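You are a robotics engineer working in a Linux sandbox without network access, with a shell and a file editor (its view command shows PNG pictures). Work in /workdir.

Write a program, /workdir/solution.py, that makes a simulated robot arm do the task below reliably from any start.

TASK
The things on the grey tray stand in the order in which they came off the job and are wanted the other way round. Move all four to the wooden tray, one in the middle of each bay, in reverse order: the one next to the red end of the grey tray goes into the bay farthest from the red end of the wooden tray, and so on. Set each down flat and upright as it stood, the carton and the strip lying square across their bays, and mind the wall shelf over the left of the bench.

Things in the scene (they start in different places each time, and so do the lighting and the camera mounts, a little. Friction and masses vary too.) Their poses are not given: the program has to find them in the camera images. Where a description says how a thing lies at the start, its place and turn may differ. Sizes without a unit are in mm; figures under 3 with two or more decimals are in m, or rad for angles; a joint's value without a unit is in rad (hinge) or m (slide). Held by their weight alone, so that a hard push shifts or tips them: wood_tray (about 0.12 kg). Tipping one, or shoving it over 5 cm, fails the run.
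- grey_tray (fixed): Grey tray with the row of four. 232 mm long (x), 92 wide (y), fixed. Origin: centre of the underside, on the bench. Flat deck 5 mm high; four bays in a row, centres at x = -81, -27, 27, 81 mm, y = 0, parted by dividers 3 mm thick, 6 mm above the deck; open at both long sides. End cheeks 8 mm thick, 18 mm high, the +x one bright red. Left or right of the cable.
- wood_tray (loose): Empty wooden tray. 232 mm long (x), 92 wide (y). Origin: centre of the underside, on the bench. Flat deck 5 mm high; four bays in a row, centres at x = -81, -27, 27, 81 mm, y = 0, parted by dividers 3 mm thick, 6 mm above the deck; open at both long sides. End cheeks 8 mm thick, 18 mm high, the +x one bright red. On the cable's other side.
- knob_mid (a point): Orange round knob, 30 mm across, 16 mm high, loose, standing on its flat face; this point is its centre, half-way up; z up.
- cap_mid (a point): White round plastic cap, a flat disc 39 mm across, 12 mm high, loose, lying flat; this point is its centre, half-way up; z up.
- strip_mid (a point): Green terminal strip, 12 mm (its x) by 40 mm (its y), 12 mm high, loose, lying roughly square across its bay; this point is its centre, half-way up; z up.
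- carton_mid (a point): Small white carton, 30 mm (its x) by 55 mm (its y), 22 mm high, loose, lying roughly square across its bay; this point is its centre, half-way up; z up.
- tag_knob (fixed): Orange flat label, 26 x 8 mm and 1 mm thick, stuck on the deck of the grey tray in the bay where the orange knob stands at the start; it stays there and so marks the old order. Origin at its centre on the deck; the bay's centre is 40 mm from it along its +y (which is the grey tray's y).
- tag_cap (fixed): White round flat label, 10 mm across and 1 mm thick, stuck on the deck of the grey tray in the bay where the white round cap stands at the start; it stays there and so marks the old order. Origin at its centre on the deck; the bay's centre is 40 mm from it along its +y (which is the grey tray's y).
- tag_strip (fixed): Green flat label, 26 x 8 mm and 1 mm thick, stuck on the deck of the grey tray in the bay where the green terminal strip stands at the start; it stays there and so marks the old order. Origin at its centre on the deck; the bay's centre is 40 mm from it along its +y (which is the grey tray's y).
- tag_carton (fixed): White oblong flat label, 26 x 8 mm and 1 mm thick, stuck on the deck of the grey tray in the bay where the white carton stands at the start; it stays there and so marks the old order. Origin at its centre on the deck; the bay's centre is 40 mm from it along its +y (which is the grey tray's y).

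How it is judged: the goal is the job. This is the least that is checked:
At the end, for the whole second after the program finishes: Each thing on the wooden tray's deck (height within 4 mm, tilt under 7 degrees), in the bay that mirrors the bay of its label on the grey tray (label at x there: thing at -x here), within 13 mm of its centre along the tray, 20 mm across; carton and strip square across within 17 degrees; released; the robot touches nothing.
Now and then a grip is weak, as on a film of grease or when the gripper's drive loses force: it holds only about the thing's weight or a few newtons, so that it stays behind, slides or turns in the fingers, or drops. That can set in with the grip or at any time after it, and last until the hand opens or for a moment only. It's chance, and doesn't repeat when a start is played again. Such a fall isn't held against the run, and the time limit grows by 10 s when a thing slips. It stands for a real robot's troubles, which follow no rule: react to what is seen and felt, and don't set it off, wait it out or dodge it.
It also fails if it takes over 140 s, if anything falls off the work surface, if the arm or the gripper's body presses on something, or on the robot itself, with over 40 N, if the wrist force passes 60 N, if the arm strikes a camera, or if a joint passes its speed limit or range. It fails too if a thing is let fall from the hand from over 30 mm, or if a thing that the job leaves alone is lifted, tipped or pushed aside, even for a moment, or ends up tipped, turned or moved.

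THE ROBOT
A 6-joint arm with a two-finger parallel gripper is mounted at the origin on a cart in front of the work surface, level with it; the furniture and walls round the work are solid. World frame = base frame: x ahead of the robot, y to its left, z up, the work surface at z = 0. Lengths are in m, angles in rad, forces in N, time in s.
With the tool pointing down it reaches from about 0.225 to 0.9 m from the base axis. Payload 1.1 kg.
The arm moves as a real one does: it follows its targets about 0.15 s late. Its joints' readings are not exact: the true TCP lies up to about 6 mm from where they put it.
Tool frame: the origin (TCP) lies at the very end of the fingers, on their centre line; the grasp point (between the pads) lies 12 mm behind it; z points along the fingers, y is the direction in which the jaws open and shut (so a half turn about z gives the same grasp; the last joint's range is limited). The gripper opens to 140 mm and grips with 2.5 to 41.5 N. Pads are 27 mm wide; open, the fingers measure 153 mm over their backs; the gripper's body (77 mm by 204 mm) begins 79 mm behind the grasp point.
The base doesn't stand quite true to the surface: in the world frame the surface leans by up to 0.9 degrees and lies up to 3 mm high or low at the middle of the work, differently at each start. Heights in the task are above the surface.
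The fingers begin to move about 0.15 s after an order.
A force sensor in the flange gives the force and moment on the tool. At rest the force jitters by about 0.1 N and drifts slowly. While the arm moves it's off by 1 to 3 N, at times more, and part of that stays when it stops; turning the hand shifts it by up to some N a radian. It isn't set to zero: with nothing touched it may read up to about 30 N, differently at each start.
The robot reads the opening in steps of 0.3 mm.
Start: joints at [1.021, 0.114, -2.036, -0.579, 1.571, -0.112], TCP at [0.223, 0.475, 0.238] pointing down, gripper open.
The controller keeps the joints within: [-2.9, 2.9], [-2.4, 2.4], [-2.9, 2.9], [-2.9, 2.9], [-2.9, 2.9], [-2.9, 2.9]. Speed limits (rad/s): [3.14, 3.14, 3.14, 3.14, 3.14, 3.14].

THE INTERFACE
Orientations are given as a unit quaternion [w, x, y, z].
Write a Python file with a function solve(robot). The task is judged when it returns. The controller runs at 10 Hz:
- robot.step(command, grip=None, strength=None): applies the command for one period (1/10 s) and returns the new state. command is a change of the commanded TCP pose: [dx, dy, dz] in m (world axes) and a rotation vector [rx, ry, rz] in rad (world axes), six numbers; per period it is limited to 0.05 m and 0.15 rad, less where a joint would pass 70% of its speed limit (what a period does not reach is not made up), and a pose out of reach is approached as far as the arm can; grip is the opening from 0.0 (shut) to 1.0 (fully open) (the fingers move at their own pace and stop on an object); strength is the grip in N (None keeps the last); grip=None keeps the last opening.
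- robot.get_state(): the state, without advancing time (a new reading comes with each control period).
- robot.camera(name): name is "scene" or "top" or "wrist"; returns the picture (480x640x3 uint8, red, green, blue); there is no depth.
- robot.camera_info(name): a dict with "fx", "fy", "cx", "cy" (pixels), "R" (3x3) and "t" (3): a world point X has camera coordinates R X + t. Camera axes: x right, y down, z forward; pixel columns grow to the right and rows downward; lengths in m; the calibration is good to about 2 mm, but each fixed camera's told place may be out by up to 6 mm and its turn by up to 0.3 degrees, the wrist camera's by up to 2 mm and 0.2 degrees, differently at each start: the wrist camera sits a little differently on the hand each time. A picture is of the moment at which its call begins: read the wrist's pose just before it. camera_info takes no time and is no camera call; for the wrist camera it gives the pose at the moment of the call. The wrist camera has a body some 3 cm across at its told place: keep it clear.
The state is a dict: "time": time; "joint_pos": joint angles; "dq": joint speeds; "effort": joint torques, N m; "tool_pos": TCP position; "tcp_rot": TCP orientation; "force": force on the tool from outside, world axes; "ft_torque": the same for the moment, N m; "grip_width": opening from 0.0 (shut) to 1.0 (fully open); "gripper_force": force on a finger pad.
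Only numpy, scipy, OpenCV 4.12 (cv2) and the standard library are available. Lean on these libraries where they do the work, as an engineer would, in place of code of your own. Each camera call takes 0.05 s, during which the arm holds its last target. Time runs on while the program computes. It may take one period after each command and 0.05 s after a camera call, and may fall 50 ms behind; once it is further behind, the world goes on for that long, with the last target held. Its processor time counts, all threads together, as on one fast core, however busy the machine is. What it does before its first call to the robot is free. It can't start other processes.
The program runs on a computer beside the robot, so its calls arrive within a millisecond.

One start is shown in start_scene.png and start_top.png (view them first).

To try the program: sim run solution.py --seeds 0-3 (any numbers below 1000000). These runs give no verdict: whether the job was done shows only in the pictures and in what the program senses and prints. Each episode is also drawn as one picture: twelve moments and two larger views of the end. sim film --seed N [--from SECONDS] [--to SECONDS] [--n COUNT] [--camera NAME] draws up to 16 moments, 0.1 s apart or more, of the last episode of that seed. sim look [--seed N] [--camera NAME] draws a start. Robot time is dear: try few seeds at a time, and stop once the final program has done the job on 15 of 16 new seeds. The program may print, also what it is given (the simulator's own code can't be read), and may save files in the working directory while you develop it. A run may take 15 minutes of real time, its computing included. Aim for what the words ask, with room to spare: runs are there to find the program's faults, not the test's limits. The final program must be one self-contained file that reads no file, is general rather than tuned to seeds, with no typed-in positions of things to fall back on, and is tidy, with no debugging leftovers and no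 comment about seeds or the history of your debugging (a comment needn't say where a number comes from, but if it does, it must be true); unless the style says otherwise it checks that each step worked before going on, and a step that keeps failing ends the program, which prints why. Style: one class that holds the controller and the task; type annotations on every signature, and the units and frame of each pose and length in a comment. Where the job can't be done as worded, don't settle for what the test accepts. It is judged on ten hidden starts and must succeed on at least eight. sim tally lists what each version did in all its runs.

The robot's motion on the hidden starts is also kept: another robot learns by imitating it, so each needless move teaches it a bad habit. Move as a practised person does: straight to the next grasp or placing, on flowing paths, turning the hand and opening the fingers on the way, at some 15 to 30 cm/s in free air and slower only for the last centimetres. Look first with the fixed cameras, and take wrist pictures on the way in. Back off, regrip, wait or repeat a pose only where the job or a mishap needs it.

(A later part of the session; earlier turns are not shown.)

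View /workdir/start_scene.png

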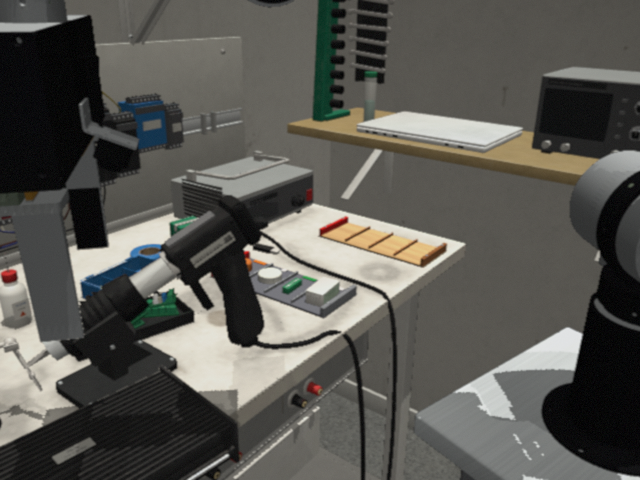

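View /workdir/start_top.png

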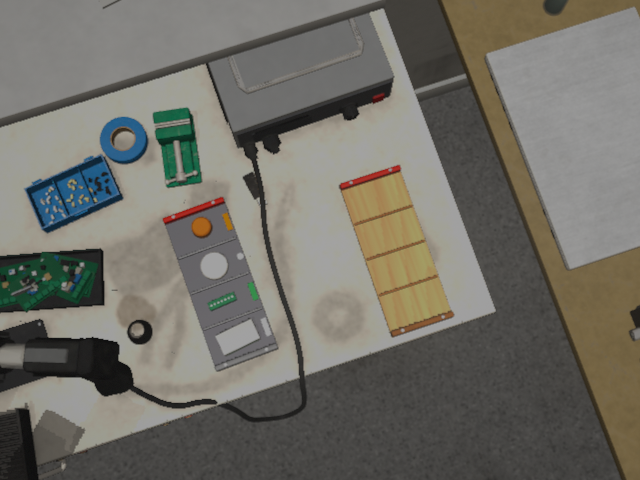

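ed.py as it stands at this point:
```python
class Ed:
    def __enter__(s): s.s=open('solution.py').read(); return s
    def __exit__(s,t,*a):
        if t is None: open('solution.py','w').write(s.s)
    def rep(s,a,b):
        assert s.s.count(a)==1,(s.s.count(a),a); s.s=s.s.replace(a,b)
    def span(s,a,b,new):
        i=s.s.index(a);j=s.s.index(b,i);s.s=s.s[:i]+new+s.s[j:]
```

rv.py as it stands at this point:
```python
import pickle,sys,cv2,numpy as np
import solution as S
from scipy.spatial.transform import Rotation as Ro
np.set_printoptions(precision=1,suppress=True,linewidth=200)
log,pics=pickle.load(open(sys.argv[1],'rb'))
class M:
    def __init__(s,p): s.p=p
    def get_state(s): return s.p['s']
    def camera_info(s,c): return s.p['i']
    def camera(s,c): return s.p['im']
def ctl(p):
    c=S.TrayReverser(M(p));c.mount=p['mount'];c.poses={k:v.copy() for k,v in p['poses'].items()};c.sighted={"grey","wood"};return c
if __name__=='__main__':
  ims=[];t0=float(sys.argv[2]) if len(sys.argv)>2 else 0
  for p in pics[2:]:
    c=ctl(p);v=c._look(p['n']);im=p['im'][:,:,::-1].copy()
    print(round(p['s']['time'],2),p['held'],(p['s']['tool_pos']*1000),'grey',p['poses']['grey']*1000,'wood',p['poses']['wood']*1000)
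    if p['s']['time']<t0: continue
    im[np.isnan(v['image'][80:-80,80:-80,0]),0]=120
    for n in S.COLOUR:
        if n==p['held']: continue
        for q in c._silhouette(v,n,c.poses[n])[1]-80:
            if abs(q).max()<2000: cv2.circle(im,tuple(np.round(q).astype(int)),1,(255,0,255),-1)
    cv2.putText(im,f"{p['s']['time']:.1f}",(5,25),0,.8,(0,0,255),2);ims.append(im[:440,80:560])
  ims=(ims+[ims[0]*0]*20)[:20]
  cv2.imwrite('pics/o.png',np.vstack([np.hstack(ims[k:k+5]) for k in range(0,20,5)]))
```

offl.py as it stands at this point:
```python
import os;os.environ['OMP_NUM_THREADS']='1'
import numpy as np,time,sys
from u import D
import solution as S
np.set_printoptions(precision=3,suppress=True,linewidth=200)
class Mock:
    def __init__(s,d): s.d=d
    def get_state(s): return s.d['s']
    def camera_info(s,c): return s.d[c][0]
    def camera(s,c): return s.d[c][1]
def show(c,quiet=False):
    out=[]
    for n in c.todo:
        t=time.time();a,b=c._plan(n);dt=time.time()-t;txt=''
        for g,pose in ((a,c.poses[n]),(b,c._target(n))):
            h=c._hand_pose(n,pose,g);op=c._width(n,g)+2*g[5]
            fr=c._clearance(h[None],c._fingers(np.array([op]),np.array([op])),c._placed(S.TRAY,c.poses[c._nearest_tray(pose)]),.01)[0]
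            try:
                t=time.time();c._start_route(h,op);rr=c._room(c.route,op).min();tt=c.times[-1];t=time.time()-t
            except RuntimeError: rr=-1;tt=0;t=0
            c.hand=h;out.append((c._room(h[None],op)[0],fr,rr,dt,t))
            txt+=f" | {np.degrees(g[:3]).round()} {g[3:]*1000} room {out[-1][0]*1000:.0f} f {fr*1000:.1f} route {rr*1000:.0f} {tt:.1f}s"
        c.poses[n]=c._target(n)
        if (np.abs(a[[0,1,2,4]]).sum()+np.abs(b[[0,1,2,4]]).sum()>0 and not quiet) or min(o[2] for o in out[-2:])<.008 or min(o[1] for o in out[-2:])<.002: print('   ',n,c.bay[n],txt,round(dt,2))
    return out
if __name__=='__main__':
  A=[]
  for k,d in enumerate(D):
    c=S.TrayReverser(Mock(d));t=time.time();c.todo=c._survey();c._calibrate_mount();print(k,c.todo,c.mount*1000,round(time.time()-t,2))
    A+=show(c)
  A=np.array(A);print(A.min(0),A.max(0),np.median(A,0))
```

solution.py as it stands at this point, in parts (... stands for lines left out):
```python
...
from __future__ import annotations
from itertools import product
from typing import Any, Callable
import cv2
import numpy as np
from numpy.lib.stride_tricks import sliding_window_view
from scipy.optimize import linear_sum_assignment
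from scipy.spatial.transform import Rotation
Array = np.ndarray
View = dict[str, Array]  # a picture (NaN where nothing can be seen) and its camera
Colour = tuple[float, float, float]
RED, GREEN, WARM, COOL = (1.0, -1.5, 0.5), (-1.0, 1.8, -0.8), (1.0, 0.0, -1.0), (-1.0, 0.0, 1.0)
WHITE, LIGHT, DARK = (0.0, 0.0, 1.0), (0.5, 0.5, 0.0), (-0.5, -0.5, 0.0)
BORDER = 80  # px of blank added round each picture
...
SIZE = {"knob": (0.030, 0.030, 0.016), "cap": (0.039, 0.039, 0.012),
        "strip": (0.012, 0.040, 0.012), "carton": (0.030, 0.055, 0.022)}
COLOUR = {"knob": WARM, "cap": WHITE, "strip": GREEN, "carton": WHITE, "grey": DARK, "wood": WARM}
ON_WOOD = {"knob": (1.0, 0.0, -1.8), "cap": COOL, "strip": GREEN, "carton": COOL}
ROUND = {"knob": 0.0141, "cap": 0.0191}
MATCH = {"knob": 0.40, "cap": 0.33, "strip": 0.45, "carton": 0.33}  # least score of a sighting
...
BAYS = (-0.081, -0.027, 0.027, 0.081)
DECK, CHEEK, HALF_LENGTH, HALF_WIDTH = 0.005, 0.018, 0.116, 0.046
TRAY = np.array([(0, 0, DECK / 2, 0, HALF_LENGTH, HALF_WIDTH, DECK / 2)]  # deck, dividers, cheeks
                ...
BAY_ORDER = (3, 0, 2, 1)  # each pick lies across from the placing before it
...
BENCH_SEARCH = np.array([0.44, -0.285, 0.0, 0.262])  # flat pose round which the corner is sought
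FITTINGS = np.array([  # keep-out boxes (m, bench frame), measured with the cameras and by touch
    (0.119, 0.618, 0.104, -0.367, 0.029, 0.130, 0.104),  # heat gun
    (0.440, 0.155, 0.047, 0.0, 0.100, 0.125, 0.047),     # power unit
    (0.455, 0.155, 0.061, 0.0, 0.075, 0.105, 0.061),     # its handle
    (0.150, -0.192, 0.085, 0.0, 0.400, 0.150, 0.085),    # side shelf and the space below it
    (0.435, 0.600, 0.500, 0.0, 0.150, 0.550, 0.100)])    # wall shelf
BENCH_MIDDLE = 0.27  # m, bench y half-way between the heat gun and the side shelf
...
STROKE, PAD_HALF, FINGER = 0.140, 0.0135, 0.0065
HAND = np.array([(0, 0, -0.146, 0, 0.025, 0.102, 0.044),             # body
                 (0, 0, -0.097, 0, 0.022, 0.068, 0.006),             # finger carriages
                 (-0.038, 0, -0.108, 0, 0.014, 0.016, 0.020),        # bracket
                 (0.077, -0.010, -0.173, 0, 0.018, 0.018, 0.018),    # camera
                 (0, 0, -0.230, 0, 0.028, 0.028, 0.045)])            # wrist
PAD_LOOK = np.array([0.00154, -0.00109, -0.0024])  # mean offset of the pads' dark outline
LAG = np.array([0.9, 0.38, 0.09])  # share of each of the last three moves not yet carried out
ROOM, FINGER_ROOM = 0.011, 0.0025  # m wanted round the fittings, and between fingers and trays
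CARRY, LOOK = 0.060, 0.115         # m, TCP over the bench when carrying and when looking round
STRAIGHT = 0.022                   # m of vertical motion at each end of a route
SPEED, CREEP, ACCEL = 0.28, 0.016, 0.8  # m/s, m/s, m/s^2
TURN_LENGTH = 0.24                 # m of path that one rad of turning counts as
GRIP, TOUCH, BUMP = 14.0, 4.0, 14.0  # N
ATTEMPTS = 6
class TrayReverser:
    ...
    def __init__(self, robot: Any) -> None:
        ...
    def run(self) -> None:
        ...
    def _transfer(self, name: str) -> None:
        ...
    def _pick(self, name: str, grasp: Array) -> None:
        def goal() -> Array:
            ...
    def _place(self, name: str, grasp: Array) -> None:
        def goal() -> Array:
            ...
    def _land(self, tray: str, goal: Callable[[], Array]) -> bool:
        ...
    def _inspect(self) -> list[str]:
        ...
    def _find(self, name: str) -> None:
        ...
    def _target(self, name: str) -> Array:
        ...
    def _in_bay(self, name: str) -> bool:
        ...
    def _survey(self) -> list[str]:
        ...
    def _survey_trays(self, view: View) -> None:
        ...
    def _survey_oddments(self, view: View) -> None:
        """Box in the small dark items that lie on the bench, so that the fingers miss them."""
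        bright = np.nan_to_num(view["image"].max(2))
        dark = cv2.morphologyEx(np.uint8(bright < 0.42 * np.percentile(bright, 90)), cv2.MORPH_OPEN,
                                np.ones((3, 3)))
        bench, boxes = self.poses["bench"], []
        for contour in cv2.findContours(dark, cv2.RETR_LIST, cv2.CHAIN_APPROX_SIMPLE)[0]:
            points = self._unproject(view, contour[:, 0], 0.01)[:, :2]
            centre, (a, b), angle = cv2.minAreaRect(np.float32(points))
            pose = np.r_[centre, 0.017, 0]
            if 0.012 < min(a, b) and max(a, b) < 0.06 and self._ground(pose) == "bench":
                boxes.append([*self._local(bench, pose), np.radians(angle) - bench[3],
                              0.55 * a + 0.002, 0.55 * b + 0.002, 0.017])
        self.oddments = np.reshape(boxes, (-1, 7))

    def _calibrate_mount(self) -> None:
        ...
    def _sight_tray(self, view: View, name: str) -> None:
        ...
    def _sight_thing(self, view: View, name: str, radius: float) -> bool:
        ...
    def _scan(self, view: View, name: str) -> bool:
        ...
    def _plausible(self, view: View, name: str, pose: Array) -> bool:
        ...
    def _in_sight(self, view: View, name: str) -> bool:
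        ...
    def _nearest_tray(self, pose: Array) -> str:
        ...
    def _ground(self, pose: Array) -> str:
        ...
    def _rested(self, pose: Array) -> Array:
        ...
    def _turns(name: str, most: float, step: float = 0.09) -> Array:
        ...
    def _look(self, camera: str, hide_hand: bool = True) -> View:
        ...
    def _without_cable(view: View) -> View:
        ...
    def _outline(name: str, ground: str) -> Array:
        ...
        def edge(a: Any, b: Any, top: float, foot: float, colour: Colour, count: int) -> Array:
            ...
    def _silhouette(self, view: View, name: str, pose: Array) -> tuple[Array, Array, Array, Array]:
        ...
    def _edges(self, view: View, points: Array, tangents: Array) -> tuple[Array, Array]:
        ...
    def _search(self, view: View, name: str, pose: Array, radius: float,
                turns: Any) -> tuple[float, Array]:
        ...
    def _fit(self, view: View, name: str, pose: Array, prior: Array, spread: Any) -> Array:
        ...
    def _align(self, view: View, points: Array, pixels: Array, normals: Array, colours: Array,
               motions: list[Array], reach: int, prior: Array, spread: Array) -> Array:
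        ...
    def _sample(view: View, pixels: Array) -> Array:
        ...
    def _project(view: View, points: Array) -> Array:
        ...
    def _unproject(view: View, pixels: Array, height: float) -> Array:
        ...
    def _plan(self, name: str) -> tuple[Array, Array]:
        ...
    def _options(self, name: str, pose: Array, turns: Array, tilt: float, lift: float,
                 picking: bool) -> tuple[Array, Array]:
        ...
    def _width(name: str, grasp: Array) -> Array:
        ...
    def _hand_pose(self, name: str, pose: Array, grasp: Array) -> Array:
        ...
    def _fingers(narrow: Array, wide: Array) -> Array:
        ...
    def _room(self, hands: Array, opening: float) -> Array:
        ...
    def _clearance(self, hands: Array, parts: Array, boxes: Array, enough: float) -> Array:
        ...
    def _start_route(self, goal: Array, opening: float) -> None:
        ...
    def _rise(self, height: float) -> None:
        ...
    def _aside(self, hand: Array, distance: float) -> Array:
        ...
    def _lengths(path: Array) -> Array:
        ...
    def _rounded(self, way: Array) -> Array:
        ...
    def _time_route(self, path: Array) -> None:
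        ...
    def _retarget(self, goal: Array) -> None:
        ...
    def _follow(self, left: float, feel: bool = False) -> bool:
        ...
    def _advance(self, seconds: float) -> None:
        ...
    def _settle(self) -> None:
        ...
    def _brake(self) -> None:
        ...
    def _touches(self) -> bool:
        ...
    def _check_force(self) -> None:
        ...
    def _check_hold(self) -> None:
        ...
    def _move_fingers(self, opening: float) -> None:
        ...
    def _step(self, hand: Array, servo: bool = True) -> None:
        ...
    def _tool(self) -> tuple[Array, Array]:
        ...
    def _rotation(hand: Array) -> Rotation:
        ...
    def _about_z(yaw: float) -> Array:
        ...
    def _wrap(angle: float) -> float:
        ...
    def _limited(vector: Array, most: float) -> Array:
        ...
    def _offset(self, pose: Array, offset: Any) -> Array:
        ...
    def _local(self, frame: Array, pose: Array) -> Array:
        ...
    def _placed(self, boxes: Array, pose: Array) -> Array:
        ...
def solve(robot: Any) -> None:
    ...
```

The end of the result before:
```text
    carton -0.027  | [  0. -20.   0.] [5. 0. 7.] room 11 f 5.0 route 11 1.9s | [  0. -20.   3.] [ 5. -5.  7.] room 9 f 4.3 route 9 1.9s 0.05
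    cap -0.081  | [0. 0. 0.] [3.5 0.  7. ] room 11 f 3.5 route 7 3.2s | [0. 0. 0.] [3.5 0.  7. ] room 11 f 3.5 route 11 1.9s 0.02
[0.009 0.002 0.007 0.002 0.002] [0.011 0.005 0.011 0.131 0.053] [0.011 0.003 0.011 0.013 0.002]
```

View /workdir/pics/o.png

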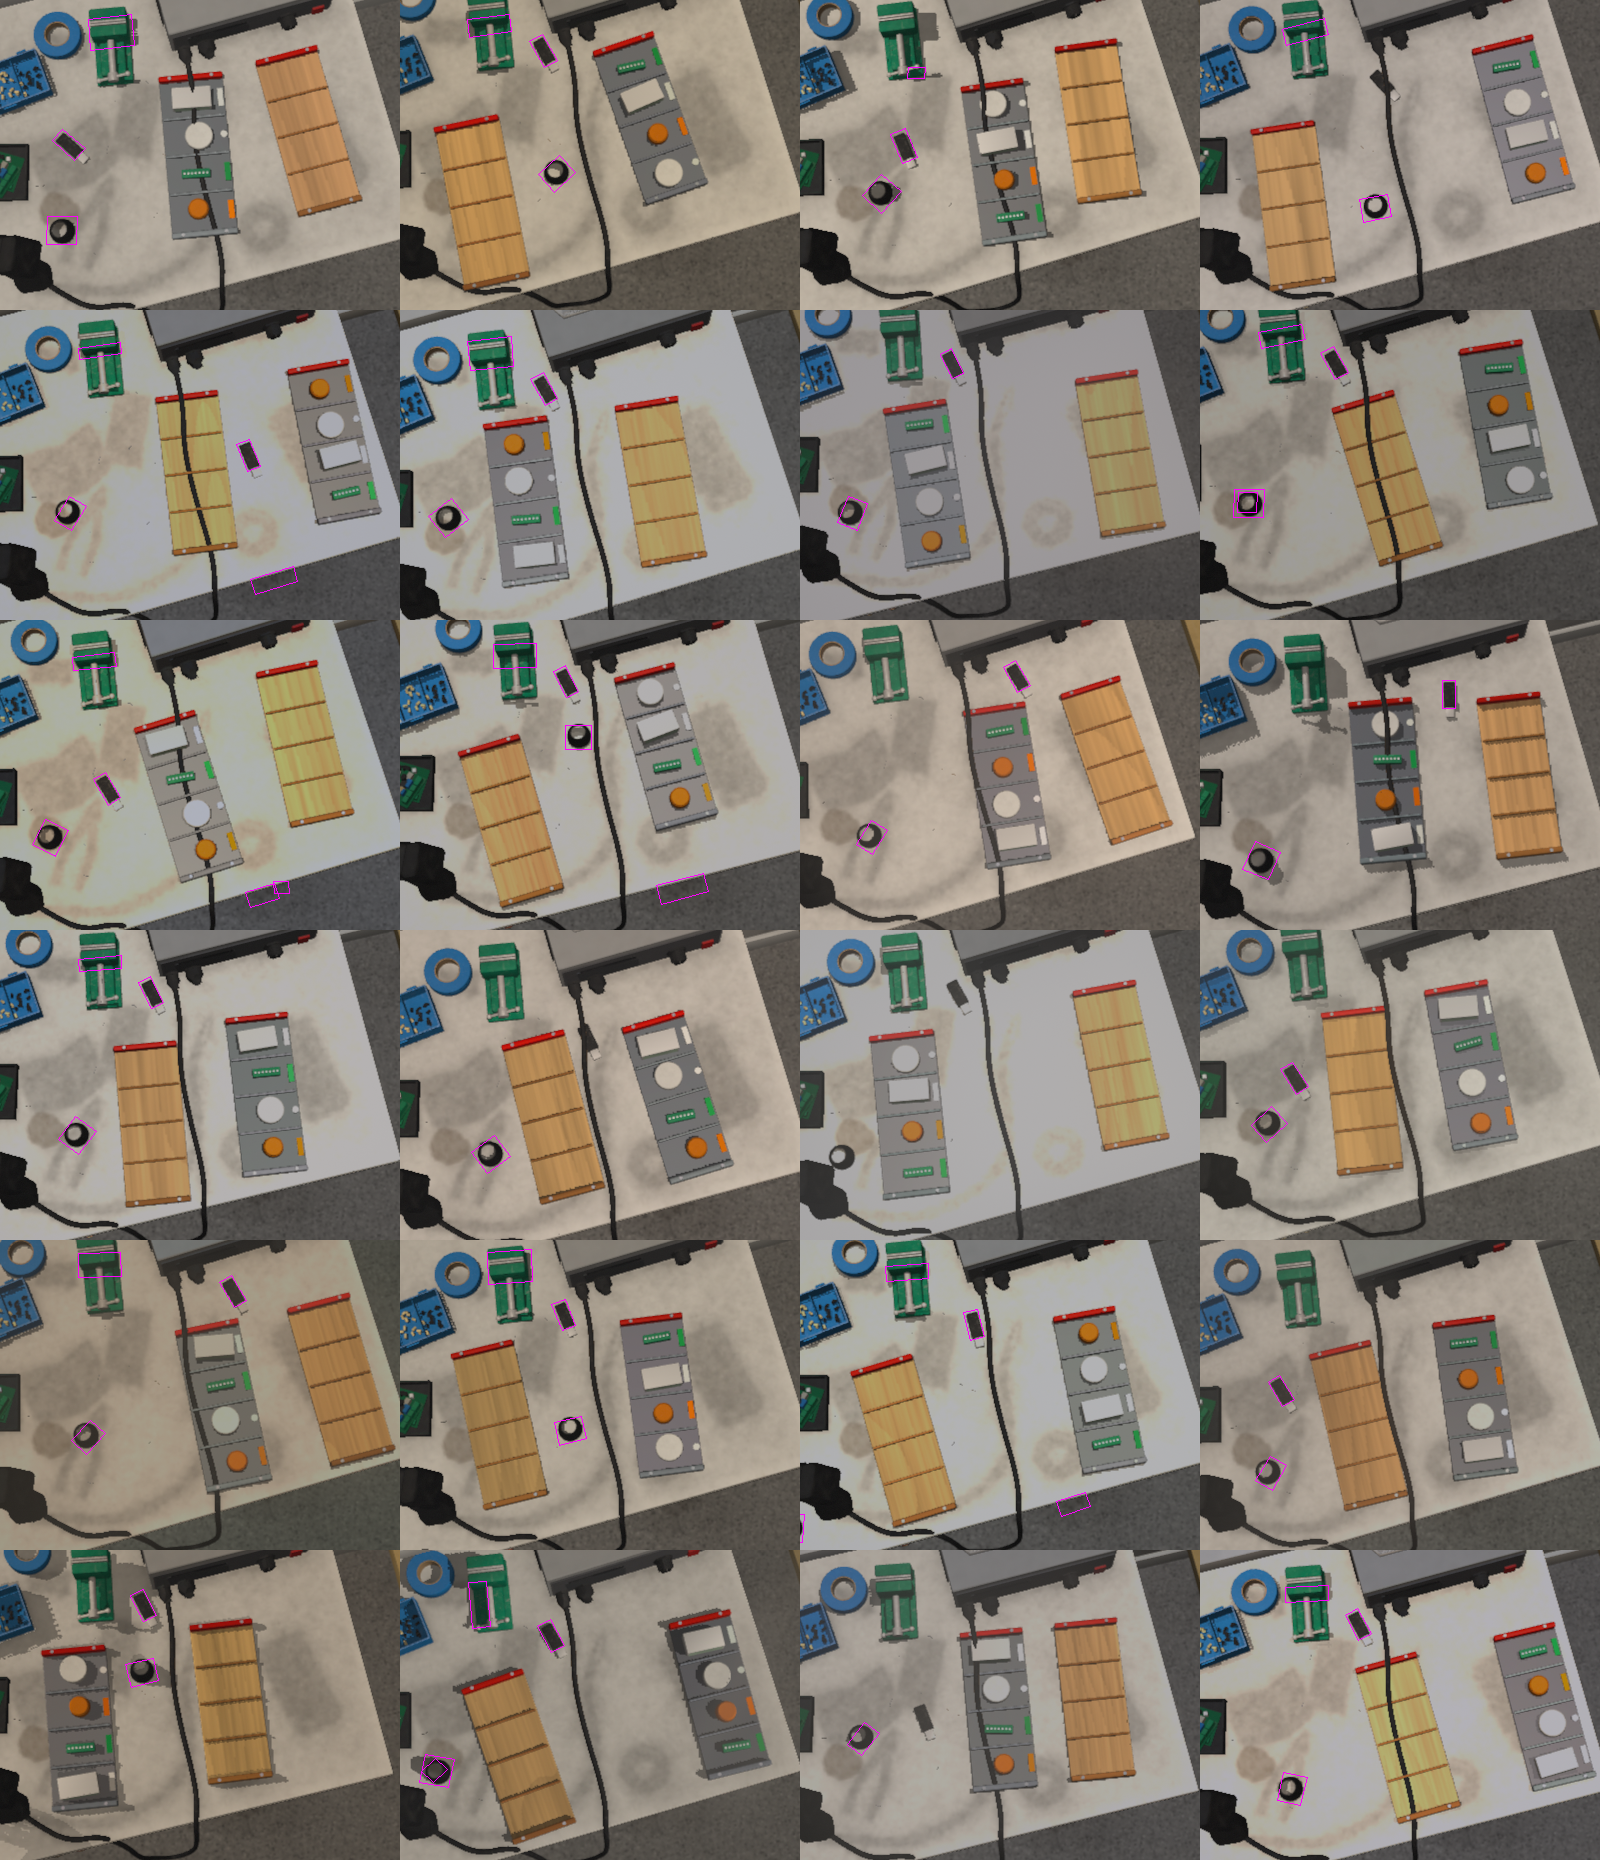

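```bash
cd /workdir; python3 - <<'E'
from ed import Ed
with Ed() as e:
    e.rep('''                boxes.append([*self._local(bench, pose), np.radians(angle) - bench[3],
                              0.55 * a + 0.002, 0.55 * b + 0.002, 0.017])''','''                half = np.array([a, b]) / 2 + 0.002
                half[half > 1.5 * half.min()] += 0.01  # an oblong item may have a bright end
                boxes.append([*self._local(bench, pose), np.radians(angle) - bench[3], *half, 0.017])''')
    e.rep("0.42 * np.percentile","0.46 * np.percentile")
E
cat > t3.py <<'E'
import os;os.environ['OMP_NUM_THREADS']='1'
import sys,glob,pickle,collections
files=sorted(glob.glob('r/*.pkl'));sys.argv=['',files[0]]
from rv import *
from multiprocessing import Pool
def work(f):
    cv2.setNumThreads(1)
    log,pics=pickle.load(open(f,'rb'));out=[];rng=np.random.default_rng(0)
    for k,p in enumerate(pics[2:]):
        c=ctl(p);v=c._look('wrist');slow=np.abs(p['s']['dq']).max()<.15
        if p['held']: continue
        for n in S.SIZE:
            true=c.poses[n].copy()
            if c._in_sight(v,n):
                sc,q=c._search(v,n,c._rested(true),.012,c._turns(n,.27));out.append(('seen',f,p['s']['time'],n,c._ground(true),sc,c._plausible(v,n,q),np.linalg.norm((q-true)[:2])*1000,slow))
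            elif slow and p['s']['tool_pos'][2]>.05 or (k%6==0 and p['s']['tool_pos'][2]>.05):
                c.poses[n]=np.r_[p['s']['tool_pos']+(.03,0,0),true[3]]
                if c._scan(v,n):
                    d=np.linalg.norm((c.poses[n]-true)[:2])*1000
                    if d>12: out.append(('false',f,p['s']['time'],n,c._ground(c.poses[n]),c._search(v,n,c.poses[n],.003,[0])[0],True,d,slow))
                else: out.append(('none',f,0,n,'',0,0,0,0))
                c.poses[n]=true
    return out
R=sum(Pool(4).map(work,[f for f in files if '2963' not in f and '3072' not in f]),[])
G=collections.defaultdict(list)
for r in R: G[r[0],r[3],r[4]].append(r)
np.set_printoptions(precision=2)
for k,v in sorted(G.items()):
    sc=np.array([r[5] for r in v]);print(k,len(v),np.percentile(sc,[0,10,50,100]),'implaus',sum(not r[6] for r in v),'off>4',sum(r[7]>4 for r in v))
for r in R:
    if r[0]=='false' or (r[0]=='seen' and r[8] and (not r[6] or r[5]<S.MATCH[r[3]]+.05 or r[7]>4)): print(r[0],r[1],round(r[2],1),r[3],r[4],round(r[5],2),r[6],round(r[7],1))
E
time python3 t3.py
```

```text
('false', 'cap', 'bench') 3 [0.33 0.33 0.33 0.39] implaus 0 off>4 3
('false', 'cap', 'grey') 2 [0.37 0.37 0.38 0.39] implaus 0 off>4 2
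('false', 'carton', 'bench') 18 [0.34 0.39 0.43 0.51] implaus 0 off>4 18
('false', 'carton', 'grey') 3 [0.58 0.58 0.59 0.59] implaus 0 off>4 3
('false', 'strip', 'bench') 4 [0.5  0.5  0.5  0.51] implaus 0 off>4 4
('none', 'cap', '') 7 [0. 0. 0. 0.] implaus 7 off>4 0
('none', 'knob', '') 18 [0. 0. 0. 0.] implaus 18 off>4 0
('none', 'strip', '') 14 [0. 0. 0. 0.] implaus 14 off>4 0
('seen', 'cap', 'bench') 2 [0.55 0.56 0.6  0.65] implaus 0 off>4 0
('seen', 'cap', 'grey') 36 [0.34 0.41 0.55 0.72] implaus 0 off>4 1
('seen', 'cap', 'wood') 20 [0.38 0.54 0.65 0.7 ] implaus 0 off>4 0
('seen', 'carton', 'grey') 21 [0.29 0.4  0.51 0.75] implaus 0 off>4 3
('seen', 'carton', 'wood') 22 [0.48 0.53 0.69 0.74] implaus 0 off>4 5
('seen', 'knob', 'grey') 27 [0.69 0.71 0.77 0.81] implaus 0 off>4 0
('seen', 'knob', 'wood') 26 [0.58 0.63 0.68 0.82] implaus 0 off>4 0
('seen', 'strip', 'bench') 4 [0.6  0.6  0.6  0.71] implaus 0 off>4 0
('seen', 'strip', 'grey') 21 [0.59 0.63 0.74 0.79] implaus 0 off>4 0
('seen', 'strip', 'wood') 24 [0.51 0.58 0.64 0.79] implaus 0 off>4 0
seen r/3018_13518.pkl 6.3 carton wood 0.7 True 4.1
false r/3018_13518.pkl 7.3 carton bench 0.34 True 225.9
false r/3018_13518.pkl 14.5 carton bench 0.51 True 75.6
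false r/3018_13518.pkl 14.5 carton bench 0.51 True 75.5
false r/3018_13518.pkl 18.9 carton bench 0.46 True 64.2
false r/3018_13518.pkl 20.4 carton grey 0.58 True 197.4
false r/3018_13518.pkl 20.4 carton grey 0.59 True 197.5
false r/3018_13518.pkl 20.6 carton grey 0.59 True 197.5
false r/3018_13518.pkl 25.0 carton bench 0.46 True 105.1
false r/3138_13551.pkl 8.6 carton bench 0.46 True 364.7
false r/3138_13551.pkl 23.8 carton bench 0.39 True 109.1
false r/3182_13648.pkl 5.6 carton bench 0.45 True 369.8
false r/3182_13648.pkl 8.9 carton bench 0.47 True 122.0
false r/3182_13648.pkl 9.3 carton bench 0.42 True 109.2
false r/3199_13396.pkl 7.2 carton bench 0.48 True 148.0
false r/3199_13396.pkl 19.4 carton bench 0.37 True 162.4
false r/3332_13338.pkl 2.2 carton bench 0.4 True 170.9
false r/3332_13338.pkl 5.0 cap bench 0.33 True 83.5
false r/3332_13338.pkl 5.0 strip bench 0.51 True 197.3
false r/3332_13338.pkl 5.0 carton bench 0.43 True 164.0
false r/3332_13338.pkl 5.1 cap bench 0.39 True 85.5
false r/3332_13338.pkl 5.1 strip bench 0.51 True 197.2
false r/3332_13338.pkl 5.1 carton bench 0.42 True 164.1
false r/3332_13338.pkl 8.0 cap grey 0.39 True 29.5
false r/3332_13338.pkl 8.0 strip bench 0.5 True 197.4
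false r/3332_13338.pkl 8.0 carton bench 0.43 True 164.8
false r/3332_13338.pkl 8.1 cap grey 0.37 True 29.3
false r/3332_13338.pkl 8.1 strip bench 0.5 True 197.3
false r/3332_13338.pkl 8.1 carton bench 0.42 True 164.7
seen r/3359_13349.pkl 18.4 carton wood 0.48 True 9.2
false r/3359_13565.pkl 2.7 carton bench 0.43 True 166.7
seen r/3359_13565.pkl 19.3 carton wood 0.54 True 4.7
false r/3359_13565.pkl 20.1 cap bench 0.33 True 123.2

real	0m15.840s
user	0m42.200s
sys	0m0.357s
```

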